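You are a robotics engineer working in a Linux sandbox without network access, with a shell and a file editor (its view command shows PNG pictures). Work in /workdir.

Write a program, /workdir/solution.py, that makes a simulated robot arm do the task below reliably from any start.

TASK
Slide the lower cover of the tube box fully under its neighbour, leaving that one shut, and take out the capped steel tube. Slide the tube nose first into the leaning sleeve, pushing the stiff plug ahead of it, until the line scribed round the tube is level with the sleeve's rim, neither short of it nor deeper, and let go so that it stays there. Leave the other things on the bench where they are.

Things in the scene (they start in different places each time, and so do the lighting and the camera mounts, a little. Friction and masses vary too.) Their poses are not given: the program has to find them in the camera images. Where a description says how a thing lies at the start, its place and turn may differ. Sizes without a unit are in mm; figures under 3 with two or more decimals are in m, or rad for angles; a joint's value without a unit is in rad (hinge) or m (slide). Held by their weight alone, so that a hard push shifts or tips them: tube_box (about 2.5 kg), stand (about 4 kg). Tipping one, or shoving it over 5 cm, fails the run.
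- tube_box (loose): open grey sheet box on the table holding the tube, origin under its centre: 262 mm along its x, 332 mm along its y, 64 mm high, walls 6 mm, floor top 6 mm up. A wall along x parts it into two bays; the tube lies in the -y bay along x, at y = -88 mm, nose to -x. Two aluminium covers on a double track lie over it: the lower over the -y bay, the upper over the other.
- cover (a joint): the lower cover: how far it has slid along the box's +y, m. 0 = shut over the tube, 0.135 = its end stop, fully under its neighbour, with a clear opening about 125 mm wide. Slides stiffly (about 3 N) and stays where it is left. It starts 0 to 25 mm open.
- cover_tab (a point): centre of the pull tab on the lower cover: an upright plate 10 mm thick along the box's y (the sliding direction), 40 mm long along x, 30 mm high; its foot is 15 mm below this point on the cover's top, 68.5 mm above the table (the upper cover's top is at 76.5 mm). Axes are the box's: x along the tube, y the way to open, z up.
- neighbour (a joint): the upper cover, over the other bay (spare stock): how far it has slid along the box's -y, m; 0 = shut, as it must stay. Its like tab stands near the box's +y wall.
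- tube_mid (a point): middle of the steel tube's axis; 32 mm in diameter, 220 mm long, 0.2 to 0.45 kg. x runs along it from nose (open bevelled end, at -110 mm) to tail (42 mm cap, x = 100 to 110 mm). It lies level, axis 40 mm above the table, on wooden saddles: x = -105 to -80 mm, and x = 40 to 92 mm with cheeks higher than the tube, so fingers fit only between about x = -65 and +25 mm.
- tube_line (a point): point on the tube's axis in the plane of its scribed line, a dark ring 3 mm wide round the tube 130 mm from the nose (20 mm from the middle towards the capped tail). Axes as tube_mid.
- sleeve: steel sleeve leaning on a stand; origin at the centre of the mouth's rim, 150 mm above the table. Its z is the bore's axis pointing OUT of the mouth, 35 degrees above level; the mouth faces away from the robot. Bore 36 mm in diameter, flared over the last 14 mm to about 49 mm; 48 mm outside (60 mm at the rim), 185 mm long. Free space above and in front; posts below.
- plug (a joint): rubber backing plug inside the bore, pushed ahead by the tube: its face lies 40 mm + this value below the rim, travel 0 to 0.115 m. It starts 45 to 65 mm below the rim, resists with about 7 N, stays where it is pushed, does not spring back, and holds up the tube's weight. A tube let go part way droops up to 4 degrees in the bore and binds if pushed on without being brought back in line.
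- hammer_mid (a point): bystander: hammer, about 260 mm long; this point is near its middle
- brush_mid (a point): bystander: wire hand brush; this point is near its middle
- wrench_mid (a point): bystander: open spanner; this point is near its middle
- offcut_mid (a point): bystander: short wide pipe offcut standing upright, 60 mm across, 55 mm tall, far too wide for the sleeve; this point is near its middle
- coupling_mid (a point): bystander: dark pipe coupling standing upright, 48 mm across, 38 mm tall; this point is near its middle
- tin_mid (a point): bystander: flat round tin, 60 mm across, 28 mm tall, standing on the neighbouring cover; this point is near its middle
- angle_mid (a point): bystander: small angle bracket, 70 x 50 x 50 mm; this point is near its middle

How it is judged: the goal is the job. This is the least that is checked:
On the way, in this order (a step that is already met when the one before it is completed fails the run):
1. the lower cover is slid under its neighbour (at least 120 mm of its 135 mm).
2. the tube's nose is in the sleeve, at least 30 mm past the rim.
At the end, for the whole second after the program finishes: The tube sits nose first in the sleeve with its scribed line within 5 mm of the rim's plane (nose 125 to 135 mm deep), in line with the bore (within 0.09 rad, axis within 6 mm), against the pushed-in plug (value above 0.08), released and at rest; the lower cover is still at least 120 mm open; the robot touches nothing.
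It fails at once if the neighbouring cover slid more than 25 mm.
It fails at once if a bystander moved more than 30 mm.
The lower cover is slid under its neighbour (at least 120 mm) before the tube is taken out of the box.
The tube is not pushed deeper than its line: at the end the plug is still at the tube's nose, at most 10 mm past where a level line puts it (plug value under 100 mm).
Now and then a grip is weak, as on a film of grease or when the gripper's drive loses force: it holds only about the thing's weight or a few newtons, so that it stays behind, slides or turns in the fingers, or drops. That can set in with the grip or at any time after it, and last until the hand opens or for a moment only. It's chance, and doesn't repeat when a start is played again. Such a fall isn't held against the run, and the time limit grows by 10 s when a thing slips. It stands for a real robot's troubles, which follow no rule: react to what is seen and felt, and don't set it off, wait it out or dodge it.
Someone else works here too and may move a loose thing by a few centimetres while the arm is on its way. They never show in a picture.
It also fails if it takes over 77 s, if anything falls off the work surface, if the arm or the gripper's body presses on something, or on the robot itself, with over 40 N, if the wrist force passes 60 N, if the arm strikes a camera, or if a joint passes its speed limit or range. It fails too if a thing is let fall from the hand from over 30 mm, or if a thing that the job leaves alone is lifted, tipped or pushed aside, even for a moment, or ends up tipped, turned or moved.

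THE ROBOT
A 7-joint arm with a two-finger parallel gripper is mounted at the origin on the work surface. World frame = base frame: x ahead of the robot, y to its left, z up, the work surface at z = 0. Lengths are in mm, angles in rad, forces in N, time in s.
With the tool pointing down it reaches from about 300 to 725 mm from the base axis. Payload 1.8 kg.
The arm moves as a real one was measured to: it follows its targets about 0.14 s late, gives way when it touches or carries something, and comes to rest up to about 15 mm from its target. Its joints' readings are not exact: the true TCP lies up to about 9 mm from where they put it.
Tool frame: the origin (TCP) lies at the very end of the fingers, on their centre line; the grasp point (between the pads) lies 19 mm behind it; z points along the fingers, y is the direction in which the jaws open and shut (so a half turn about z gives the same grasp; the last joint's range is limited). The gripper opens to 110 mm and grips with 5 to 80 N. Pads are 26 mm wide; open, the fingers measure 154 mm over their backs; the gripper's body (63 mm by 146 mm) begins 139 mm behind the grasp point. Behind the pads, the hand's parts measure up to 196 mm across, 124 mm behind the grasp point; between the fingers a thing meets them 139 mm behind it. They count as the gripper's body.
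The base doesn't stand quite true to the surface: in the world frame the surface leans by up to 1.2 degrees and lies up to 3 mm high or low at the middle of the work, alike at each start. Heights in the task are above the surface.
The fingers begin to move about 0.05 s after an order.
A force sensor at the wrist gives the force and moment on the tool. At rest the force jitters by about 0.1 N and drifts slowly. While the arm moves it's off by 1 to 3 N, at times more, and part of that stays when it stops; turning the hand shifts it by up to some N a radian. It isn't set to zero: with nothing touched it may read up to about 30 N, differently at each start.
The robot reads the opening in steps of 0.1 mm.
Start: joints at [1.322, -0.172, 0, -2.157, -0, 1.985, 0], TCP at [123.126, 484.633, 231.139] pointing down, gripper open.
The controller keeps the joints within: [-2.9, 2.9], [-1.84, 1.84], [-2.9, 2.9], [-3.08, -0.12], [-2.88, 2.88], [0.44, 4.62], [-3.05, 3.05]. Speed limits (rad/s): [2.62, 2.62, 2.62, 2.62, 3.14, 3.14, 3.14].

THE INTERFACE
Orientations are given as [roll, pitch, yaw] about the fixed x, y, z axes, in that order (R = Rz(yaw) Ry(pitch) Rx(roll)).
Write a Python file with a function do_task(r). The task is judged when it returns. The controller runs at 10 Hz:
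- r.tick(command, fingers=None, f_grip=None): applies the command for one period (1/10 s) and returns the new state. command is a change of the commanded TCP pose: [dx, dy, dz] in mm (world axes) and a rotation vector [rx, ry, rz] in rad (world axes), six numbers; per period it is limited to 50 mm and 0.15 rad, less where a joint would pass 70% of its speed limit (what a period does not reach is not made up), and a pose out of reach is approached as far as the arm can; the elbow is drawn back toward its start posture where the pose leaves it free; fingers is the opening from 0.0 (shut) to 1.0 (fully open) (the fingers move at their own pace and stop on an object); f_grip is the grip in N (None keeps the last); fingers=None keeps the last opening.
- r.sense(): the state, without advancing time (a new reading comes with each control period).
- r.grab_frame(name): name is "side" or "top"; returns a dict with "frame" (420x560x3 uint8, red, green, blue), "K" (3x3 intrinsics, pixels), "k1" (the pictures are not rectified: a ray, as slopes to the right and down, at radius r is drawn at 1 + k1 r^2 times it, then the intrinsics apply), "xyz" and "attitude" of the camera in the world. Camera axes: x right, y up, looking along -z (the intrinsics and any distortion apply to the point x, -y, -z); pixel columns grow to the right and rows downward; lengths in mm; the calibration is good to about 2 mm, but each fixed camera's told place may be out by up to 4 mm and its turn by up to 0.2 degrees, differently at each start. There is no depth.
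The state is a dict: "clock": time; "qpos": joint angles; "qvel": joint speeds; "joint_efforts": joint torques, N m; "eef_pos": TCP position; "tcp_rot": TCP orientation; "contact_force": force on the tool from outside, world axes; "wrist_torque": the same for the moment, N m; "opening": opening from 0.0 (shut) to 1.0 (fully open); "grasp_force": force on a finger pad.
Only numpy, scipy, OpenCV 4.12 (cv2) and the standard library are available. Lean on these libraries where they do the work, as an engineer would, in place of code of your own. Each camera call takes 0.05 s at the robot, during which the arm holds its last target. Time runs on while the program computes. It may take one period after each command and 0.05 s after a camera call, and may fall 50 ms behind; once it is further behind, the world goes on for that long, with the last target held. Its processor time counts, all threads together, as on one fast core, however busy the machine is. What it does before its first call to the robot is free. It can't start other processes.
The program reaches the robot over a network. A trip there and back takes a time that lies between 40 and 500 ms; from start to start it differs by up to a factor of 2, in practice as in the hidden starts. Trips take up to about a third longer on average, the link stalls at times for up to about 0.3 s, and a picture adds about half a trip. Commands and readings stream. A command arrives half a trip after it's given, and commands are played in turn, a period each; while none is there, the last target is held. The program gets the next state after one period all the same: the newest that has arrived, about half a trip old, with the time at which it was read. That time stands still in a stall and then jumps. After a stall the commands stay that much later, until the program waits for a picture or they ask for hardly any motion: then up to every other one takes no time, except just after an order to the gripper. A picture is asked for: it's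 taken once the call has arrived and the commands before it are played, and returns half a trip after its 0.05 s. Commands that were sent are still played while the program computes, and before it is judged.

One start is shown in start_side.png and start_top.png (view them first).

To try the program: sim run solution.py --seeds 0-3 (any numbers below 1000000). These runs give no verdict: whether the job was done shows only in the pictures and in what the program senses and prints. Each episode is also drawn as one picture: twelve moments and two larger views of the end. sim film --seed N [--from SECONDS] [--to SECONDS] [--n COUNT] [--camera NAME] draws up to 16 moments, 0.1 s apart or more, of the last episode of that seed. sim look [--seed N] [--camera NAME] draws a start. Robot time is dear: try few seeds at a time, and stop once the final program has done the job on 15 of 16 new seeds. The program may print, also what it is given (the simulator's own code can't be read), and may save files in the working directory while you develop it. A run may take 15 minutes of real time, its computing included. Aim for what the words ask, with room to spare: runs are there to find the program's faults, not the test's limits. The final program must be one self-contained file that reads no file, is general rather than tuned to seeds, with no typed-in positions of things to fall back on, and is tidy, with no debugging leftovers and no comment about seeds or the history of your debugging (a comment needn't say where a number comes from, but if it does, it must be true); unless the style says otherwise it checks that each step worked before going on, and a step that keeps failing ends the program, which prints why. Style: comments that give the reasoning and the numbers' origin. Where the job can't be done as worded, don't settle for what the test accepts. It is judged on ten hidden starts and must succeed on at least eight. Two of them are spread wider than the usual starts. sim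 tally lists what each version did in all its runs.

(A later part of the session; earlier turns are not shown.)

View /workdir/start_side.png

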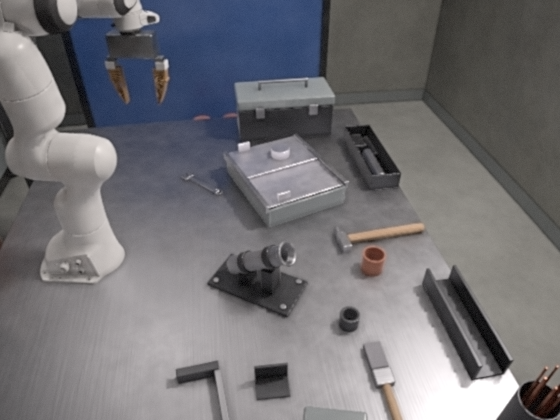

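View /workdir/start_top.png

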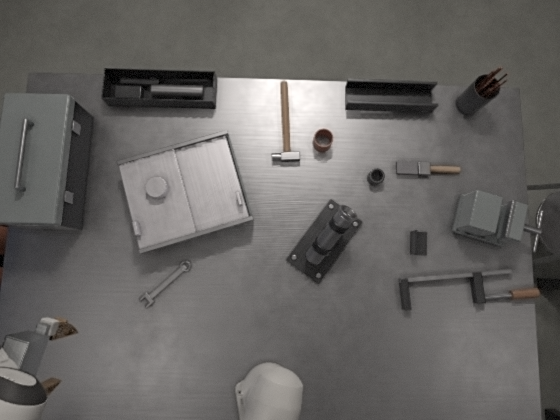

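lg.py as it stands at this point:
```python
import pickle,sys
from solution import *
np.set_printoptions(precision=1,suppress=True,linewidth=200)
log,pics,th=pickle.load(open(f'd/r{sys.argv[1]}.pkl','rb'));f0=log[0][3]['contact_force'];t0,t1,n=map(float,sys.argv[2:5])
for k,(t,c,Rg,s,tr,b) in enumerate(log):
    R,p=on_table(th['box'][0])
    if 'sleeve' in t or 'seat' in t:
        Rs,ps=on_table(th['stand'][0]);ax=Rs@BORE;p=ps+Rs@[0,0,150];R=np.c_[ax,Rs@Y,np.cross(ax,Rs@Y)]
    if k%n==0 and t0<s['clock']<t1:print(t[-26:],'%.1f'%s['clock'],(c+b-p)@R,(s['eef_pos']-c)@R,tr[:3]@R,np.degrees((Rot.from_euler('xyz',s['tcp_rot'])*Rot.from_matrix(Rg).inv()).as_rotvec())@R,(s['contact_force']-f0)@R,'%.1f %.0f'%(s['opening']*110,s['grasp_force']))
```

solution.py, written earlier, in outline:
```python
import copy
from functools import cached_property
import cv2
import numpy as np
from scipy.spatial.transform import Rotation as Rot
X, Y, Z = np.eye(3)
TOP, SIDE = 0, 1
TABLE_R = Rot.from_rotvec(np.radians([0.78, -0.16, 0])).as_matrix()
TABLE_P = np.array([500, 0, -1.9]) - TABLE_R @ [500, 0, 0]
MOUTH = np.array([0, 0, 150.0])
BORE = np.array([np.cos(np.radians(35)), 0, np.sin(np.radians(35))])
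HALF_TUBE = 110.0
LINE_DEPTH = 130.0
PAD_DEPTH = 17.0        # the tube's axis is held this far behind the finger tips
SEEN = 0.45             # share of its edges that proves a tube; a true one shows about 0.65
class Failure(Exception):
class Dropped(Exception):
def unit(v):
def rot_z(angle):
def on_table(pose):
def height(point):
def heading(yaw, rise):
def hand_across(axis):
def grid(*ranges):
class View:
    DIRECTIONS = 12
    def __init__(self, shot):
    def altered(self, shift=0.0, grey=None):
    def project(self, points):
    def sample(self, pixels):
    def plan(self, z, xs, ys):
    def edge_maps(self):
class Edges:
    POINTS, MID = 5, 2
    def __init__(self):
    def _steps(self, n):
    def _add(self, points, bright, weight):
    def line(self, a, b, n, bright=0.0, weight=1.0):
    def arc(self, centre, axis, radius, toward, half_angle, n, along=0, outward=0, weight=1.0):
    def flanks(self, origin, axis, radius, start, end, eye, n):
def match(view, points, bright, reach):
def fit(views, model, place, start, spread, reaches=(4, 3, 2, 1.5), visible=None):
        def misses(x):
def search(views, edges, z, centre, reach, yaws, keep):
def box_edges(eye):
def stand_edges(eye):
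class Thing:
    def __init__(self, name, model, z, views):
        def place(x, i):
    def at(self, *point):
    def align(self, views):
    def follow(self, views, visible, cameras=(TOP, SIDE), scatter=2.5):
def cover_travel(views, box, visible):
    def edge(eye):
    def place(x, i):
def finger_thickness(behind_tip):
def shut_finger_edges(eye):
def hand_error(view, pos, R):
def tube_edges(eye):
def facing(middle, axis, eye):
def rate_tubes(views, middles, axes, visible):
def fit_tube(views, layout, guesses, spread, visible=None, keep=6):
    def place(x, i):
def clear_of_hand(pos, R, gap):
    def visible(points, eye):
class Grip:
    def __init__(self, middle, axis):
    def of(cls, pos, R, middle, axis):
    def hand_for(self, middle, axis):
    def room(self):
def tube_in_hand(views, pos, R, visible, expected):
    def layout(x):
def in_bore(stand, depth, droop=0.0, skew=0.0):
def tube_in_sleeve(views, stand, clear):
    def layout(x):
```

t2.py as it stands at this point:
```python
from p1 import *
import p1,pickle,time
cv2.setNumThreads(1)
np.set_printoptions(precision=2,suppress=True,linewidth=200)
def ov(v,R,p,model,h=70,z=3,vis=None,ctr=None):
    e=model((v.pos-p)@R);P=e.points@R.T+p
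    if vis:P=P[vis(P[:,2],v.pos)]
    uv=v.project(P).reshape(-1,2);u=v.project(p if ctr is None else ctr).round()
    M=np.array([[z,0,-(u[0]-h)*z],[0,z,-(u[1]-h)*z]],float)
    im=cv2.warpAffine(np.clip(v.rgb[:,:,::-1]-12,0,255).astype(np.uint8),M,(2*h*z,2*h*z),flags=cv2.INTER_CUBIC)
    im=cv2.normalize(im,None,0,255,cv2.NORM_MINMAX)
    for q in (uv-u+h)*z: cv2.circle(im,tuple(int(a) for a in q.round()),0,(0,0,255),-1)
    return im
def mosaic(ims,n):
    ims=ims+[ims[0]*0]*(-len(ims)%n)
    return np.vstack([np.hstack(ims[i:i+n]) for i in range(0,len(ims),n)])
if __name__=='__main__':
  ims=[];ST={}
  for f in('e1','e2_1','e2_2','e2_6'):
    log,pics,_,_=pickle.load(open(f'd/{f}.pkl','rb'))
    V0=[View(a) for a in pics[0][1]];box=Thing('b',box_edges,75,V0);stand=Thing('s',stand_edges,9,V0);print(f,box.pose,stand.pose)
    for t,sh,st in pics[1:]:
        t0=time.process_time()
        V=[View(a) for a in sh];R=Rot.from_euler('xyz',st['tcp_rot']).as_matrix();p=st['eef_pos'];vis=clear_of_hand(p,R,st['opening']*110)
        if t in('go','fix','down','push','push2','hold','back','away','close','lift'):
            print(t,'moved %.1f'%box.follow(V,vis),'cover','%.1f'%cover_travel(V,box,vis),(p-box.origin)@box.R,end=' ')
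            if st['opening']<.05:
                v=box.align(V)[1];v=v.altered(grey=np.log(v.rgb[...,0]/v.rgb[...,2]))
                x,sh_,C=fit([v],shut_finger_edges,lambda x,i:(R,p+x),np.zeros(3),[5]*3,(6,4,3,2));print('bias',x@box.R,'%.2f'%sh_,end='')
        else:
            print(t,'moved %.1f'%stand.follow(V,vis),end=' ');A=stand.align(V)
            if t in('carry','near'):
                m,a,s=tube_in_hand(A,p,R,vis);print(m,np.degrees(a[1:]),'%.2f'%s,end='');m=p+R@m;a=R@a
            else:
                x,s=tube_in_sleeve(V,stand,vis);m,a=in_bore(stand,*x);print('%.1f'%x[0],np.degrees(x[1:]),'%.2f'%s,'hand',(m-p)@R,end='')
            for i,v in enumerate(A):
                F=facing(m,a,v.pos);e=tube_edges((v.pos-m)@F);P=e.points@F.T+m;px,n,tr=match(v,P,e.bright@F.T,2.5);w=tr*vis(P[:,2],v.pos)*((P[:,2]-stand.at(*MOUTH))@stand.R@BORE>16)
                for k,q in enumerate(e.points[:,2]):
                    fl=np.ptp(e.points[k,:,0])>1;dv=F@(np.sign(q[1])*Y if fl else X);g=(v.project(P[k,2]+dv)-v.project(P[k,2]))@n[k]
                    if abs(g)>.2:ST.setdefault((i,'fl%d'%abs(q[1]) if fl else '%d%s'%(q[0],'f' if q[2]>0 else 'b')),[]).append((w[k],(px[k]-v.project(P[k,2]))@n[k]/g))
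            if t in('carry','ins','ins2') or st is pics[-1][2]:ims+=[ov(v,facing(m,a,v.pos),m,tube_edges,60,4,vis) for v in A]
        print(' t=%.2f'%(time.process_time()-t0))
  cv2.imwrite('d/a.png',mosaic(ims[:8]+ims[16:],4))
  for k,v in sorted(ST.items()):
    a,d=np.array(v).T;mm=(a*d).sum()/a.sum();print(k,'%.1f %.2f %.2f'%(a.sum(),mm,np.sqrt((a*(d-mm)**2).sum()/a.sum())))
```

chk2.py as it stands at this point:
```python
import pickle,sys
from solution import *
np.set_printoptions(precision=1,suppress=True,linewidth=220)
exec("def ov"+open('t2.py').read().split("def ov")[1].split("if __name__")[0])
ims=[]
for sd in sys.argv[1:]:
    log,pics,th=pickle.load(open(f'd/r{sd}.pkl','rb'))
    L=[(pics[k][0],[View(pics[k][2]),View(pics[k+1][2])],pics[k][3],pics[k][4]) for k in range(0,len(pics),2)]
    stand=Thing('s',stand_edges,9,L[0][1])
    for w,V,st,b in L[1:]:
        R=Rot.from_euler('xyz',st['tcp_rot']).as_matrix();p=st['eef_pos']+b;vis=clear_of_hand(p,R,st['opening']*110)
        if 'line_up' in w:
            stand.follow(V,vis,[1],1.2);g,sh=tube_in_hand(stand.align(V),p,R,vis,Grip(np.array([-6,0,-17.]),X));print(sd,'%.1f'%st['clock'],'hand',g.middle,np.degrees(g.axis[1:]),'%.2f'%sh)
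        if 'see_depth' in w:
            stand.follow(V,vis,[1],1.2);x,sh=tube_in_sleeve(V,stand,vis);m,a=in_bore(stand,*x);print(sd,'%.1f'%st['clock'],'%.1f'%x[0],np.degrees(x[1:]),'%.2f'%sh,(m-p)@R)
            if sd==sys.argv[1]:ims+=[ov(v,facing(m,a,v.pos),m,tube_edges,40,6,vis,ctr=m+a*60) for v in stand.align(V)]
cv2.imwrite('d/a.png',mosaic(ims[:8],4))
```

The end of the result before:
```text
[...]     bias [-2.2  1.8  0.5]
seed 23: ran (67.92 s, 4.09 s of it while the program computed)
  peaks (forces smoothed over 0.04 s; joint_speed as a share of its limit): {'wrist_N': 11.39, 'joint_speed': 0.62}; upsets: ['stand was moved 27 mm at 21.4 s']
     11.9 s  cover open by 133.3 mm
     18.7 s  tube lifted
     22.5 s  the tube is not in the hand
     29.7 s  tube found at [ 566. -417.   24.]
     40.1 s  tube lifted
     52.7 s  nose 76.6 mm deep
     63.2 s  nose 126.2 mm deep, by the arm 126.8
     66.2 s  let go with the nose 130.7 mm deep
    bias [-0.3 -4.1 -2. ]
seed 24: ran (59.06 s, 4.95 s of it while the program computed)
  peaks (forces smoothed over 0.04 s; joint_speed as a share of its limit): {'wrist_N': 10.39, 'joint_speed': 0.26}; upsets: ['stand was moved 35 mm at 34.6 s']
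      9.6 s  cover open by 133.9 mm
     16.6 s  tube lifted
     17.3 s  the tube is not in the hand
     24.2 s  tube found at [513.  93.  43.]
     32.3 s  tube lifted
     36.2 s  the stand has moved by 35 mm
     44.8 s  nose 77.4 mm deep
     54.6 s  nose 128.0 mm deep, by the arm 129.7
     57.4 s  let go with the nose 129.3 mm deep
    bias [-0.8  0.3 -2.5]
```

```bash
cd /workdir; cat > chk3.py <<'E'
import pickle,sys,time
from solution import *
np.set_printoptions(precision=1,suppress=True,linewidth=220)
exec("def ov"+open('t2.py').read().split("def ov")[1].split("if __name__")[0])
ims=[]
for sd in sys.argv[1:]:
    log,pics,th=pickle.load(open(f'd/r{sd}.pkl','rb'))
    L=[(pics[k][0],[View(pics[k][2]),View(pics[k+1][2])],pics[k][3],pics[k][4]) for k in range(0,len(pics)-1,2)]
    box=Thing('b',box_edges,75,L[0][1]);stand=Thing('s',stand_edges,9,L[0][1]);n=0
    for w,V,st,b in L[1:]:
        if w.endswith('recover/look'):
            t=time.process_time();r=loose_tube(V,L[0][1],box);m,a,sh=r[:3];print(sd,'%.1f'%st['clock'],m,a*10,'%.2f'%sh,'%.2f'%(time.process_time()-t));n+=1
            if n<=2:ims+=[ov(v,facing(m,a,v.pos),m,tube_edges,120,2,ctr=m*.6+.4*np.array([550,-100,0])) for v in box.align(V)]
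cv2.imwrite('d/a.png',mosaic(ims,4))
E
OMP_NUM_THREADS=1 python3 chk3.py 20a 21a 22a 23a 24a
```

View /workdir/d/a.png

```text
20a 25.5 [ 547.  -310.9    9.4] [ 8.6 -5.1  0.1] 0.76 1.84
20a 45.2 [ 550.6 -286.5    6.8] [-8.6  5.1 -0.4] 0.45 1.64
20a 48.0 [ 550.9 -287.     7.3] [-8.6  5.1 -0.4] 0.45 1.49
20a 51.3 [ 550.6 -291.2   28.5] [-8.7  4.9  0.2] 0.46 1.62
20a 53.2 [ 551.  -286.7    6.9] [-8.6  5.1 -0.4] 0.45 1.51
21a 24.2 [ 559.4 -294.7   24.2] [ 9.3 -3.8  0.2] 0.69 1.55
21a 46.5 [568.1 171.3  53.9] [-9.9  1.6 -0.2] 0.61 1.51
21a 64.8 [ 558.2 -295.    25.3] [ 9.2 -3.9  0.4] 0.64 1.50
22a 25.4 [492.2 155.2  53.5] [9.9 1.2 1. ] 0.60 1.26
22a 44.0 [508.2 158.9  53.3] [-9.9 -1.2 -0.8] 0.55 1.11
22a 63.8 [ 600.4 -149.6    5. ] [ 9.8 -1.9 -0.8] 0.54 2.05
23a 27.6 [ 565.7 -416.7   24.3] [ 7.2 -6.9 -0.8] 0.58 2.82
24a 21.8 [513.5  93.3  43.5] [ 8.7 -5.  -0.1] 0.60 2.18
```

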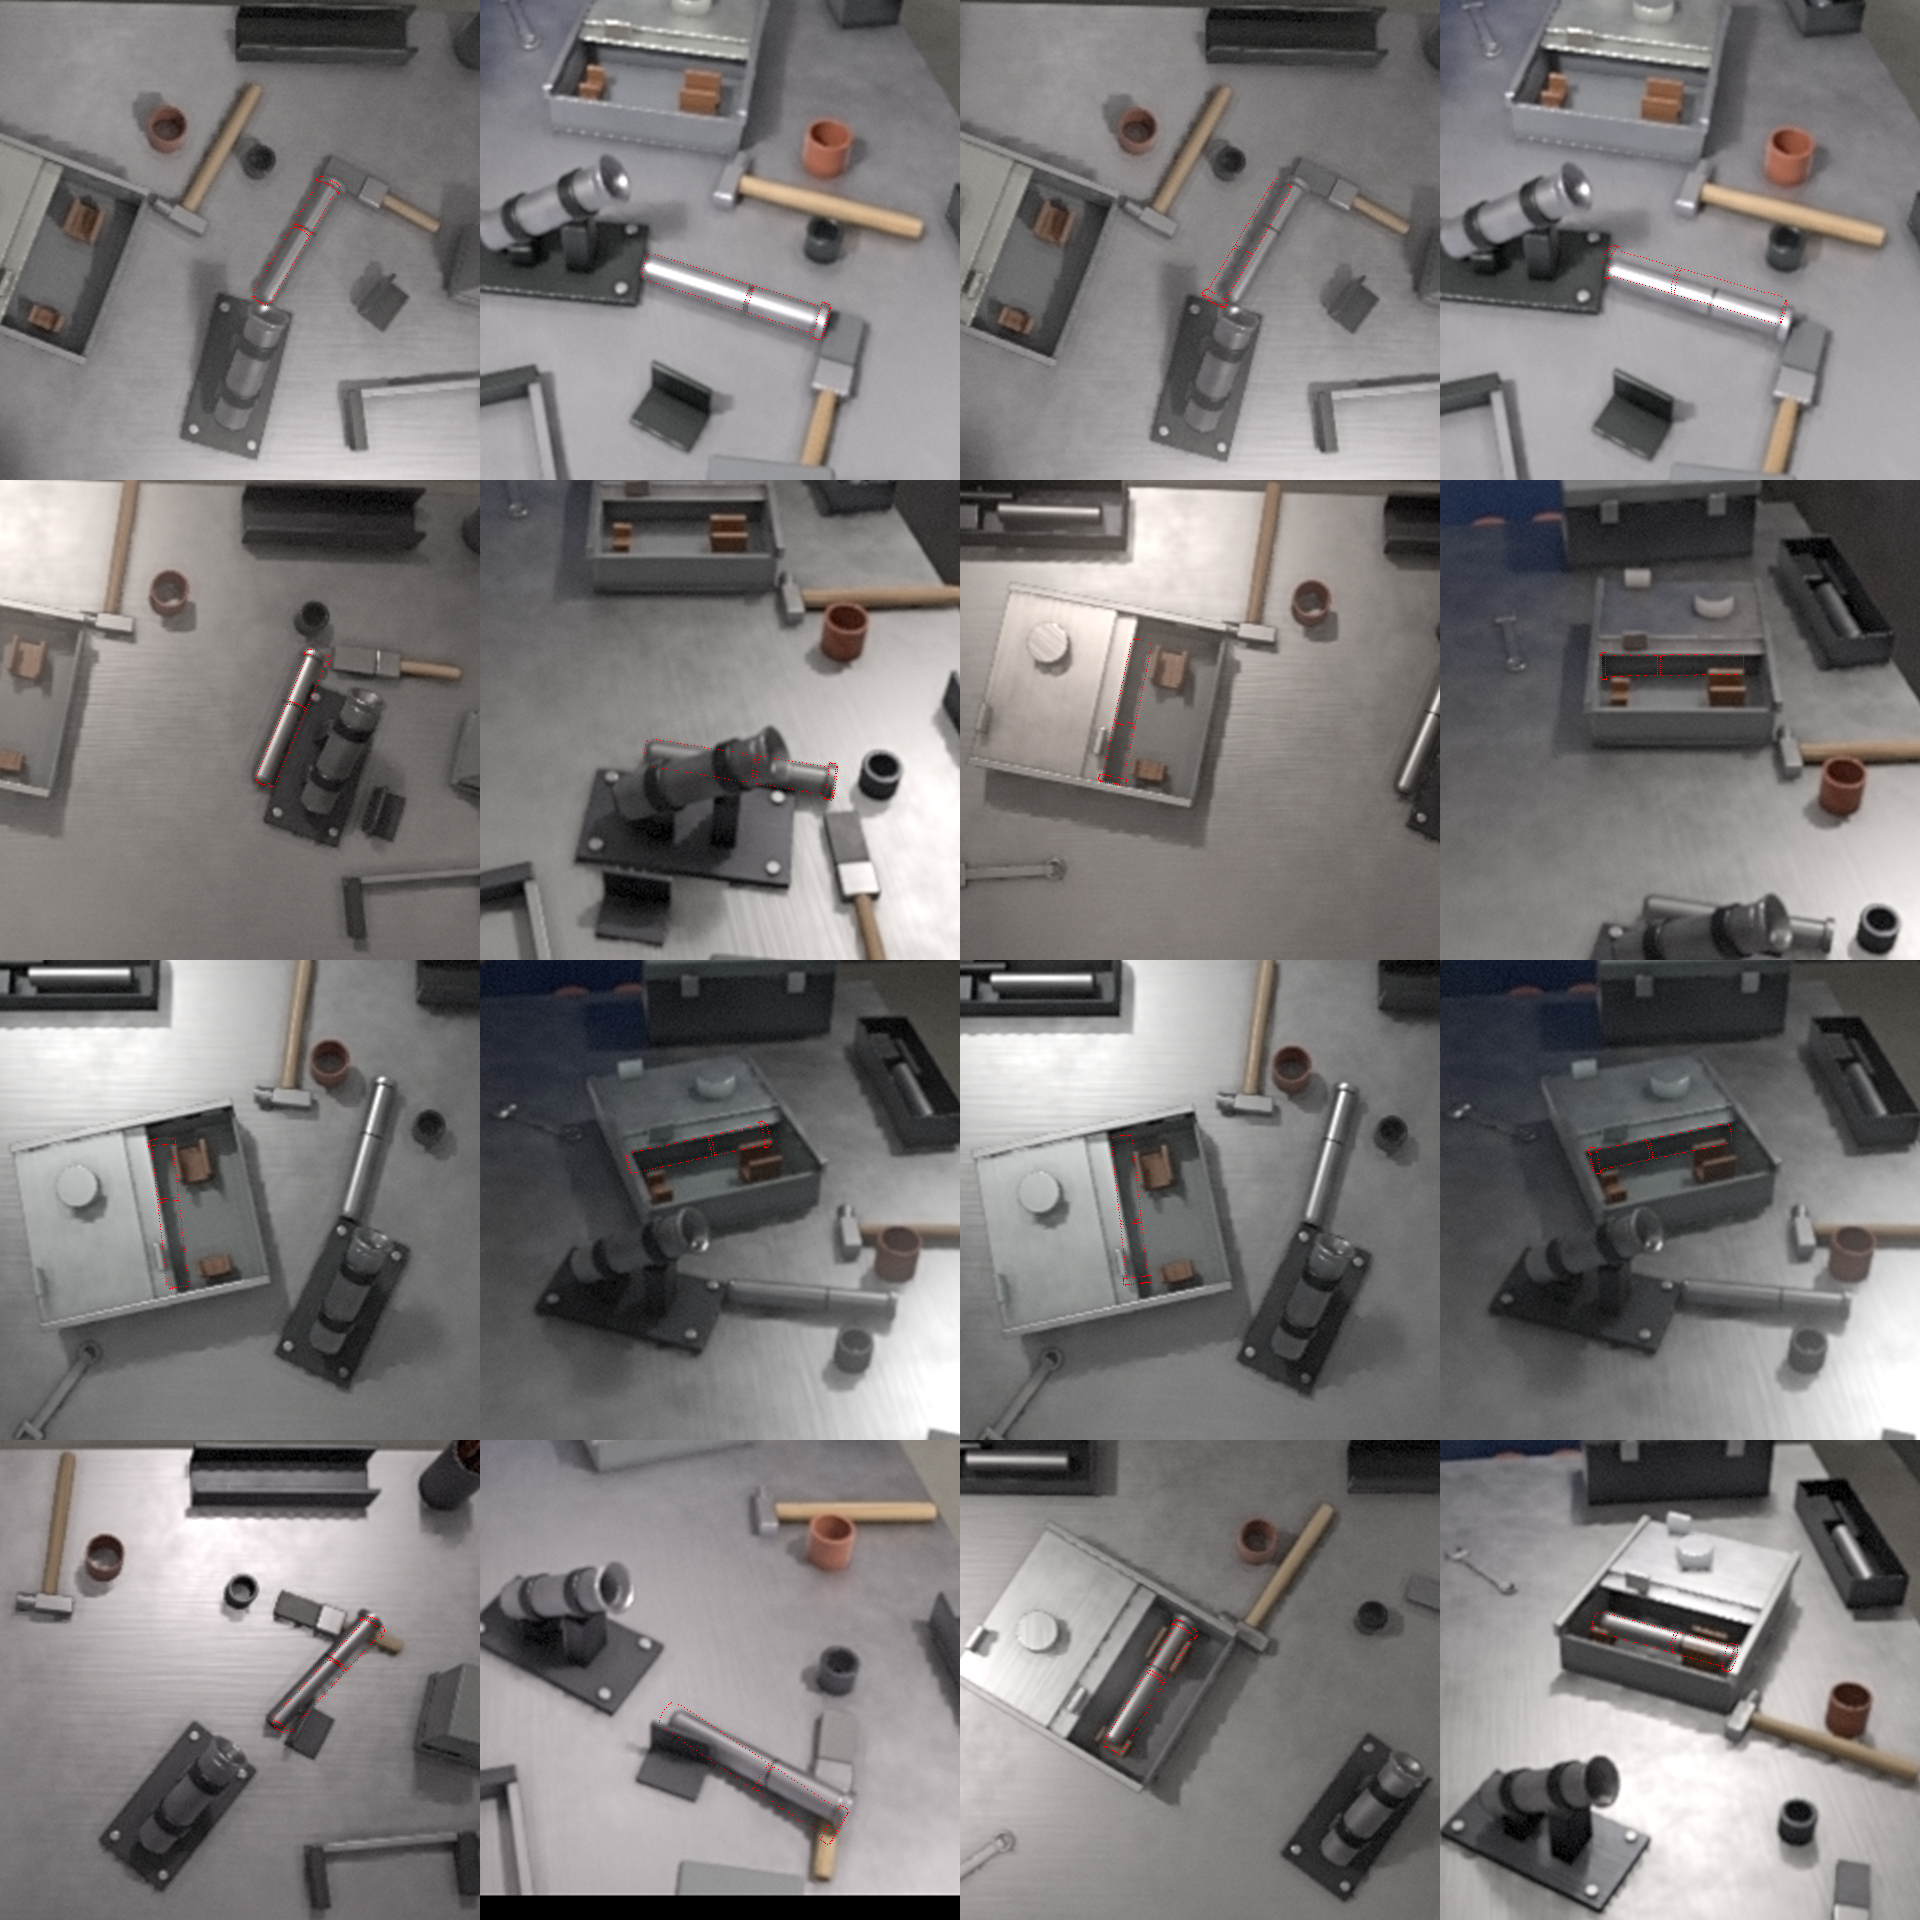

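```bash
cd /workdir; python3 lg.py 20a 28 40 3 | cut -c8-; echo;  python3 lg.py 20a 62 87 6 | cut -c8-; echo; python3 lg.py 23a 33 41 4 | cut -c8-; sim film --seed 20 --from 66 --to 86 --n 12
```

```text
/pick_loose 28.2 [-510.7  199.8  227.6] [-0.2  6.7  3.1] [0.9 9.5 5.4] [-0.1  1.3  0. ] [ 0.1  0.1 -0.3] 61.4 0
/pick_loose 28.6 [-491.8  182.9  229.7] [-14.6  23.1   1.5] [-0.3  5.8  3.1] [-0.1  1.4  1.9] [-1.2  0.1  0.7] 58.0 0
/pick_loose 28.8 [-453.3  148.5  233.8] [-29.2  39.9  -7.2] [-2.5  0.8  2.4] [-0.9  1.3  4.1] [-1.6  0.3 -1.8] 58.0 0
/pick_loose 29.1 [-398.9   99.9  238.9] [-39.3  44.2  -4.4] [-5.  -4.1  4.6] [-0.9  0.7  6. ] [-1.6  0.9  0.6] 58.0 0
/pick_loose 29.4 [-332.2   40.3  243.9] [-49.2  44.9   0.3] [-6.7 -6.5  3.6] [-0.4  0.3  7.6] [0.5 0.  0.6] 58.0 0
/pick_loose 29.7 [-256.9  -27.   247.4] [-51.5  45.2  -0.2] [-7.2 -6.1  1.3] [ 0. -0.  8.] [-1.1  1.5  0.7] 58.0 0
/pick_loose 30.1 [-176.7  -98.8  248. ] [-53.9  46.2  -0.5] [-7.  -5.4  0.6] [ 0.4 -0.4  7.2] [-0.3  0.  -0. ] 58.0 0
/pick_loose 30.3 [ -95.3 -171.6  244.2] [-65.3  44.6   0.8] [-4.7 -4.2  1.7] [ 1.2 -0.6  7.6] [ 1.1  0.7 -0.6] 58.0 0
/pick_loose 30.6 [ -16.7 -242.1  233.9] [-67.4  47.6  11.1] [-1.7 -1.   2.1] [ 2.1 -1.5  7.7] [0.3 3.3 0.8] 58.0 0
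/pick_loose 30.9 [  54.6 -306.1  214.8] [-56.1  41.9  16.5] [1.5 1.8 0.2] [ 0.1 -1.4  7.4] [0.1 0.5 0.3] 58.0 0
/pick_loose 31.2 [ 113.1 -358.8  184.3] [-47.2  40.   23. ] [ 4.2  3.7 -0.1] [-0.3 -0.6  6.8] [1.4 1.6 0.3] 58.0 0
/pick_loose 31.6 [ 150.5 -392.8  141.8] [-28.2  25.2  29.4] [5.5 3.3 1.5] [-0.9  0.3  5.3] [ 0.  -0.5  2.1] 58.0 0
/pick_loose 31.8 [ 162.8 -404.2  102. ] [-10.2   8.1  25.1] [6.6 2.7 4.3] [-1.1  0.8  5.2] [ 1.9 -0.2  0.5] 58.0 0
/pick_loose 32.1 [ 163.7 -405.2   86.5] [-2.3  1.4  7.9] [7.8 2.7 8.2] [-0.9  1.   3.1] [ 1.1 -0.2  0.1] 58.0 0
/pick_loose 32.5 [ 163.7 -405.2   86.5] [1.5 2.4 4.2] [ 8.2  2.  11.1] [-0.2  0.5  1.6] [ 0.6 -0.   0.1] 58.0 0
/pick_loose 32.8 [ 163.7 -405.2   86.5] [4.8 2.5 4. ] [ 6.3  0.5 10. ] [0.5 0.1 0.8] [0.7 0.1 0.1] 58.0 0
/pick_loose 33.0 [ 163.7 -405.2   86.5] [6.1 2.6 2.4] [ 2.9 -1.3  7.7] [ 0.8 -0.1  0.2] [ 0.8 -0.4 -0. ] 58.0 0
/pick_loose 33.4 [ 163.7 -405.2   86.5] [6.1 0.3 0.8] [-0.9 -2.5  6.4] [ 0.5 -0.1 -0. ] [ 1.2 -0.2 -0. ] 58.0 0
/pick_loose/pick 33.6 [ 163.7 -405.2   85.5] [ 3.6 -0.6 -0.2] [-4.6 -2.3  6.4] [ 0.2  0.  -0. ] [ 1.1 -0.6  0.1] 58.0 0
/pick_loose/pick 33.9 [ 163.9 -405.3   73.2] [0.5 0.1 9.7] [-6.2 -2.   6.7] [ 0.2 -0.1 -0. ] [ 1.7 -0.6  0.3] 58.0 0
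/pick_loose/pick 34.1 [ 164.1 -405.3   51.9] [-1.7  0.9 25.2] [-5.9 -2.3  6.7] [ 0.2 -0.1 -0. ] [ 1.9 -0.2 -0.1] 58.0 0
/pick_loose/pick 34.5 [ 164.4 -405.4   28.4] [-6.9  2.7 35.1] [-3.1 -3.4  6.7] [ 0.3 -0.2  0. ] [ 1.3 -0.6  0.4] 58.0 0
/pick_loose/pick 34.8 [ 164.6 -405.4    9.3] [-5.9  2.  33. ] [ 1.  -5.1  6.8] [ 0.2 -0.3  0. ] [1.7 0.2 0.1] 58.0 0
/pick_loose/pick 35.1 [ 164.7 -405.4    1.5] [-5.9  0.5 16.3] [ 4.5 -6.   6.8] [-0.  0. -0.] [ 1.2 -0.4  0.2] 58.0 0
/pick_loose/pick 35.3 [ 164.7 -405.4    1.5] [-5.8  0.1  9.3] [ 8.3 -6.2  6.5] [-0.1  0.1 -0. ] [ 1.  -0.2  0.1] 58.0 0
/pick_loose/pick 35.7 [ 164.7 -405.4    1.5] [ 1.  -0.8  6.7] [ 9.1 -6.   4.1] [-0.1 -0.1  0. ] [ 1.8 -0.1 -0.3] 58.0 0
/pick_loose/pick 36.0 [ 164.7 -405.4    1.5] [ 2.4 -0.7  5.4] [ 7.9 -5.4  0.1] [-0.1 -0.1 -0. ] [ 1.2 -0.4 -0.3] 58.0 0
/pick_loose/pick 36.3 [ 164.7 -405.4    1.5] [ 2.6 -0.7  4.8] [ 6.2 -4.9 -3.2] [-0.1 -0.1  0. ] [ 0.4 -0.1  3.3] 58.0 2
/pick_loose/pick 36.6 [ 164.7 -405.4    1.5] [ 2.5 -0.7  4.6] [ 4.5 -4.5 -6.3] [-0.  -0.1  0. ] [ 0.6 -0.6  5. ] 58.0 3
/pick_loose/pick 36.9 [ 164.7 -405.4    1.5] [ 3.1 -0.5  4.6] [ 2.9 -4.  -9.3] [-0.  -0.2 -0. ] [0.6 0.2 5.6] 47.1 3
/pick_loose/pick 37.2 [ 164.7 -405.4    1.5] [ 3.2 -0.4  4.5] [  0.7  -3.8 -12.3] [-0.  -0.2 -0. ] [ 0.2 -0.2  7.1] 46.1 4
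/pick_loose/pick 37.5 [ 164.7 -405.4    1.5] [ 3.2 -0.4  4.4] [ -1.4  -3.5 -15.2] [-0.  -0.2 -0. ] [ 0.  -0.3  8.7] 46.1 4
/pick_loose/pick 37.8 [ 164.7 -405.4    1.5] [ 3.2 -0.4  4.2] [ -3.5  -3.3 -18.1] [-0.  -0.2 -0. ] [-0.4  0.2 10.6] 46.1 5
ck_loose/pick/relax 38.1 [ 167.8 -405.8    5.6] [-0.  -0.  -0.1] [-0.7 -0.5 -3. ] [-0. -0. -0.] [-1.   0.4 13.7] 46.1 7
ck_loose/pick/close 38.4 [ 167.8 -405.8    5.6] [0.3 0.2 0.5] [0. 0. 0.] [-0.  -0.1  0.2] [-0.6 -0.9  5.6] 46.1 3
ck_loose/pick/close 38.7 [ 167.8 -405.8    5.6] [0.6 0.5 0.6] [0. 0. 0.] [-0.  -0.1  0.4] [ 0.9 -1.2  3.8] 28.3 72
/pick_loose/pick 39.0 [ 167.8 -405.5   25.7] [  0.7   0.8 -19.5] [-0.3 -0.4 -0.1] [ 0.  -0.1  0.4] [ 0.7 -1.2  2.5] 28.9 19
/pick_loose/pick 39.3 [ 167.7 -404.9   68.1] [  0.7   1.1 -59.7] [-0.7 -1.1 -0.1] [ 0.1 -0.   0.4] [ 1.1 -1.2 -3.3] 28.9 19
/pick_loose/pick 39.6 [ 167.6 -404.4  106. ] [  5.    1.4 -56. ] [-1.1 -2.7 -0.1] [ 0.3 -0.3  0.5] [1.9 0.6 1.4] 4.5 0
/relax 39.9 [ 172.6 -403.    50. ] [-2.2  0.6 44.1] [0. 0. 0.] [ 0.1 -0.2 -0.1] [0.1 0.8 3. ] 0.5 0

/pick_loose/pick 62.3 [ 146.8 -378.5   40.7] [-6.   3.3 22.7] [-4.7 -1.8  1.2] [ 0.5 -0.3  0.6] [-0.8 -0.3 -0.2] 72.3 0
/pick_loose/pick 62.9 [ 148.6 -379.4    1.9] [-7.2  0.2 20.6] [ 2.9 -4.9  1.7] [ 0.  -0.1  0.1] [-0.6 -1.2 -0.3] 72.3 0
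/pick_loose/pick 63.5 [ 148.8 -379.5   -1.7] [-0.9  0.1  8.7] [ 9.4 -4.1  1. ] [-0.1 -0.1  0. ] [-0.9 -0.5 -0.3] 72.3 0
/pick_loose/pick 64.1 [ 148.8 -379.5   -1.7] [1.9 0.6 7.2] [ 7.7 -4.8 -6.9] [ 0.  -0.1 -0. ] [-1.9 -0.2  4.3] 72.3 2
/pick_loose/pick 64.6 [ 148.8 -379.5   -1.7] [2.  0.5 6.6] [  5.2  -5.4 -14.8] [ 0.1 -0.1 -0. ] [-2.1  0.3  7.4] 72.3 4
/pick_loose/pick 65.3 [ 148.8 -379.5   -1.7] [ 3.4 -0.2  6. ] [  1.1  -5.2 -22.8] [-0.  -0.3  0. ] [-2.4  0.3 10.9] 46.1 6
ck_loose/pick/relax 65.9 [ 152.2 -379.7    3.8] [-0.  -0.  -0.2] [ -1.7  -2.5 -15.2] [-0. -0. -0.] [-3.   0.4 15. ] 46.1 8
ck_loose/pick/close 66.5 [ 152.2 -379.7    3.8] [1.3 1.7 2.2] [0. 0. 0.] [ 0.1 -0.2  0.3] [-0.3 -0.9  1.2] 26.4 67
/pick_loose/pick 67.1 [ 152.1 -378.9   66.3] [ -2.9   2.3 -49.8] [-0.9 -1.9 -0.5] [0.3 0.7 0.5] [-0.9 -0.4 -4.6] 26.3 66
n_sleeve/line_up 67.7 [  89.4   -9.9 -106.1] [ -7.9   0.3 -11.5] [ 0.5 -5.2 -0.8] [ 0.6 -0.1  0.3] [-2.3 -0.7 -2.2] 26.3 66
n_sleeve/line_up 68.3 [106.4  -9.  -90.2] [-19.5   0.6 -11.2] [ 4.6 -5.8  0.8] [ 4.  -1.5  8.5] [-2.5 -0.1 -2.5] 26.3 66
n_sleeve/line_up 68.9 [140.8  -7.  -57.9] [-17.   -4.1 -11.4] [10.5 -5.  -4.3] [ 5.2 -1.2 15.7] [-2.6  0.1 -2.5] 26.3 66
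n_sleeve/line_up 69.5 [181.7  -4.4 -18.5] [-14.9  -6.1 -31.2] [ 8.3 -0.3 -1.7] [ 6.2  1.8 17.2] [-2.1 -1.  -5.2] 26.3 66
n_sleeve/line_up 70.1 [201.2  -0.4   8.5] [ 13.4  -8.3 -10.8] [2.7 5.5 7.1] [ 6.7  3.8 14.3] [-1.8 -0.6 -2.7] 26.3 66
n_sleeve/line_up 70.7 [174.8  -0.  -11.1] [1.9 3.4 1.8] [-3.9  8.5 10.8] [4.7 3.1 7.2] [-2.7  0.  -4.1] 26.3 66
n_sleeve/line_up 71.3 [171.  -0. -14.] [-6.4  4.4  2.3] [ 7.4  3.  12.3] [1.3 0.6 0.4] [-1.4  0.6 -3.3] 26.3 66
sleeve/line_up/look 71.9 [171.  -0. -14.] [-1.6  1.9  3.6] [11.1  0.6 10.9] [ 0.6 -0.   0.1] [-1.5 -0.3 -3.5] 26.3 66
eve/regrip_on_bench 73.1 [166.4  61.5  28.2] [  2.7 -35.2 -26.7] [12.2  0.5  9.7] [-1.6 -1.8 -2.5] [-1.2  0.3 -4.7] 26.3 66
eve/regrip_on_bench 73.7 [138.4 216.5 111. ] [ 16.4 -55.6 -24. ] [ 8.8 -0.7 11.9] [-1.8 -3.3 -4.9] [-0.8 -2.2 -3.4] 26.3 66
eve/regrip_on_bench 74.3 [ 69.4 409.2 165.6] [ 22.1 -63.1  -2.3] [ 7.7 -0.7  6.8] [-1.8 -3.7 -5.5] [-3.4  0.5 -1.9] 26.3 66
eve/regrip_on_bench 74.9 [-15.  565.7 169.7] [ 23.1 -48.2   4.4] [10.6  1.4 -2.4] [-0.9 -2.4 -4.1] [-0.8  1.7 -3.5] 26.3 66
eve/regrip_on_bench 75.5 [-55.6 627.8 161. ] [ 18.7 -24.7  -0.7] [12.1  3.   0.2] [-0.2 -0.3 -2.2] [-2.1  0.9 -3.8] 26.3 66
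egrip_on_bench/look 76.1 [-55.6 627.8 161. ] [ 3.7  1.6 -1.4] [10.2  2.8  2.4] [ 0.1  0.5 -0.2] [-1.5  0.1 -3.4] 26.3 66
eve/regrip_on_bench 77.3 [-69.3 628.9 141.5] [15.5 -0.6 14.8] [6.3 1.7 5.1] [-0.5  0.   0.2] [-1.7 -0.3 -2.3] 26.3 66
eve/regrip_on_bench 77.9 [-106.9  632.1   88. ] [17.  -2.3 24.1] [4.1 1.9 6.7] [-0.2 -0.1  0.4] [-1.5 -0.  -4. ] 26.3 66
eve/regrip_on_bench 78.5 [-142.3  635.    37.7] [11.8 -1.4 19.7] [4.9 3.  6.2] [ 0.   0.3 -0.1] [-2.3 -0.5 -2.9] 26.3 66
eve/regrip_on_bench 79.1 [-151.4  635.7   24.8] [ 2.9 -0.1  5. ] [6.5 3.  5. ] [-0.1  0.2 -0.1] [-2.1  0.2 -4. ] 26.3 66
eve/regrip_on_bench 79.7 [-151.4  635.7   24.8] [ 3.9 -0.3  3.1] [3.2 3.1 1.4] [-0.1 -0.3  0. ] [-2.3  0.2 -3.6] 26.3 66
eve/regrip_on_bench 80.3 [-157.4  647.8    2.2] [  5.2 -11.   16.6] [-0.   4.3 -0. ] [-0.  -0.6  0. ] [-1.8  0.5 -2.2] 30.1 8
eve/regrip_on_bench 80.9 [-180.7  659.6  -44.7] [ 8.9 -6.2 18.5] [2.6 9.5 1.1] [-0.1 -0.2 -0. ] [ 0.2  1.1 -2.5] 30.0 8
eve/regrip_on_bench 81.5 [-185.9  659.9  -52.4] [4.7 1.9 4.7] [ 3.1 11.   1.2] [-0.1 -0.2 -0.2] [-0.3  0.1 -1.3] 29.9 8
eve/regrip_on_bench 82.1 [-185.9  659.9  -52.4] [4.5 1.8 4.5] [-2.6  8.6 -4.5] [-0.2 -0.2 -0.4] [ 1.3 -0.4  1.2] 29.9 8
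grip_on_bench/relax 82.7 [-181.5  661.7  -48. ] [ 0.4  0.1 -0.2] [0. 0. 0.] [ 0.  -0.1  0.1] [1.1 0.  2.5] 29.9 8
eve/regrip_on_bench 83.9 [-182.1  659.3  -46.8] [ 3.1  0.7 -2.8] [0. 0. 0.] [-0.2 -0.4  0.1] [ 0.3  0.1 -0.3] 58.0 0
egrip_on_bench/pick 84.5 [-189.2  638.8  -40.5] [ 4.5  5.9 -0.2] [-2.7  2.   2.6] [-0.8 -0.1 -0.1] [-0.3 -0.2  0. ] 58.0 0
egrip_on_bench/pick 85.1 [-191.5  638.7  -44.3] [1.2 2.3 1.4] [-2.8  0.   3.6] [-0.2 -0.  -0.1] [ 0.1  0.4 -0.2] 47.8 0
egrip_on_bench/pick 85.7 [-191.5  638.7  -44.3] [0.9 1.7 0.3] [-4.  -2.5  3. ] [ 0.  -0.  -0.1] [0.8 0.7 0.6] 46.0 0
egrip_on_bench/pick 86.3 [-186.1  638.8  -36.4] [-4.5  1.2 -7.5] [-4.4 -3.2  2.9] [ 0.1 -0.  -0.2] [-0.1  0.8 -0.9] 25.8 70
egrip_on_bench/pick 86.9 [-140.   639.9   29.4] [-23.6  -5.2 -31.3] [-4.5 -2.4  2.9] [-0.2 -0.   0. ] [-3.6 -0.1 -3.2] 25.8 70

/pick_loose 33.0 [-163.2 -575.3  228.5] [-21.9  70.3  12.9] [ 5.6 -0.5 -0.8] [-0.7 -0.9  7.6] [-1.  -0.8  1.1] 58.0 0
/pick_loose 33.4 [-137.4 -675.3  192.3] [-12.6  52.2  21.3] [ 6.5 -1.5 -0.5] [-1.2  0.   6.4] [ 0.5 -1.1  0.7] 58.0 0
/pick_loose 33.8 [-123.7 -729.3  139.2] [-7.4 23.4 25.6] [ 6.3 -0.6  2. ] [-0.7  1.2  6. ] [-1.5 -2.6 -0.5] 58.0 0
/pick_loose 34.2 [-121.8 -738.   103.7] [-2.4  5.5 11.3] [ 8.1 -1.1  7.3] [0.3 1.6 3.2] [-0.6 -0.9 -0.3] 58.0 0
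/pick_loose 34.6 [-121.8 -738.1  102.1] [6.4 3.8 4. ] [ 7.1 -4.5 10.2] [ 0.9 -0.1  0.7] [-1.5 -0.8 -0.4] 58.0 0
/pick_loose 35.0 [-121.8 -738.1  102.1] [ 5.2 -3.5  1.9] [ 1.7 -5.3  8.5] [ 0.3 -0.2  0.3] [-1.1 -1.1 -0.3] 58.0 0
/pick_loose 35.4 [-121.8 -738.1  102.1] [ 4.3 -5.9  1. ] [-2.6 -0.8  7.2] [-0.1 -0.2  0.1] [-1.3 -0.7 -0. ] 58.0 0
/pick_loose/pick 35.8 [-121.8 -738.1  101.1] [ 1.2 -1.2  1.4] [-5.4  3.   6.6] [-0.  -0.1  0. ] [-1.  -1.   0.2] 58.0 0
/pick_loose/pick 36.2 [-122.5 -737.    82.4] [ 0.1  0.6 12.7] [-5.7  2.8  6.4] [ 0.  -0.1 -0. ] [-1.4 -1.3 -0. ] 58.0 0
/pick_loose/pick 36.6 [-123.7 -735.2   51.8] [-1.8  3.1 20.8] [-4.7  0.9  6.2] [ 0.1 -0.1 -0. ] [-0.6 -0.4 -0.1] 58.0 0
/pick_loose/pick 37.0 [-124.8 -733.7   25.1] [-1.4  2.2 17.8] [-2.4 -3.   5.9] [ 0.1 -0.   0. ] [-1.  -0.9 -0.4] 58.0 0
/pick_loose/pick 37.4 [-125.1 -733.3   17.3] [-0.7  0.5  5.6] [-1.  -4.9  5.8] [0.1 0.1 0. ] [-0.8 -1.3 -0.2] 58.0 0
/pick_loose/pick 37.8 [-125.1 -733.3   17.3] [-0.3  0.2  4.4] [-0.4 -5.4  4.8] [ 0.  0. -0.] [-1.2 -1.   0.5] 58.0 0
/pick_loose/pick 38.2 [-125.1 -733.3   17.3] [ 0.2 -0.1  3.5] [-0.3 -5.4  1.1] [-0. -0. -0.] [-1.3 -0.7 -0.1] 58.0 0
/pick_loose/pick 38.6 [-125.1 -733.3   17.3] [0.6 0.  0.1] [-0.8 -5.5 -0.9] [-0. -0.  0.] [-1.3 -1.   0.4] 46.1 0
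ck_loose/pick/close 39.0 [-125.1 -733.3   17.3] [ 1.3  0.1 -0.6] [-1.  -5.4 -0.8] [-0.  -0.1  0.1] [-1.2 -0.3  1.3] 28.3 70
/pick_loose/pick 39.4 [-124.9 -732.8   50.3] [  1.1  -0.9 -33. ] [-1.8 -5.4 -0.5] [-0.1 -0.1  0. ] [-1.2 -0.7 -4.8] 28.3 70
/pick_loose/pick 39.7 [-124.6 -732.1  107.2] [ -0.1  -2.9 -63.8] [-2.4 -4.2 -0.5] [-0.   0.1 -0. ] [-1.2 -0.5 -4.6] 28.3 70
n_sleeve/line_up 40.2 [ 158.   -52.5 -132.2] [-24.9  -2.1 -38.3] [ 0.2 -4.4 -0.8] [ 0.   0.8 -0.2] [-3.8 -1.5 -4. ] 28.3 70
n_sleeve/line_up 40.6 [201.1 -31.  -54.3] [-48.8 -22.6 -93.9] [ 2.5 -4.1  4.1] [-0.3 16.  -2.5] [-3.1 -1.2 -3.6] 28.3 70
picture: /workdir/pics/part_0_20.png
```

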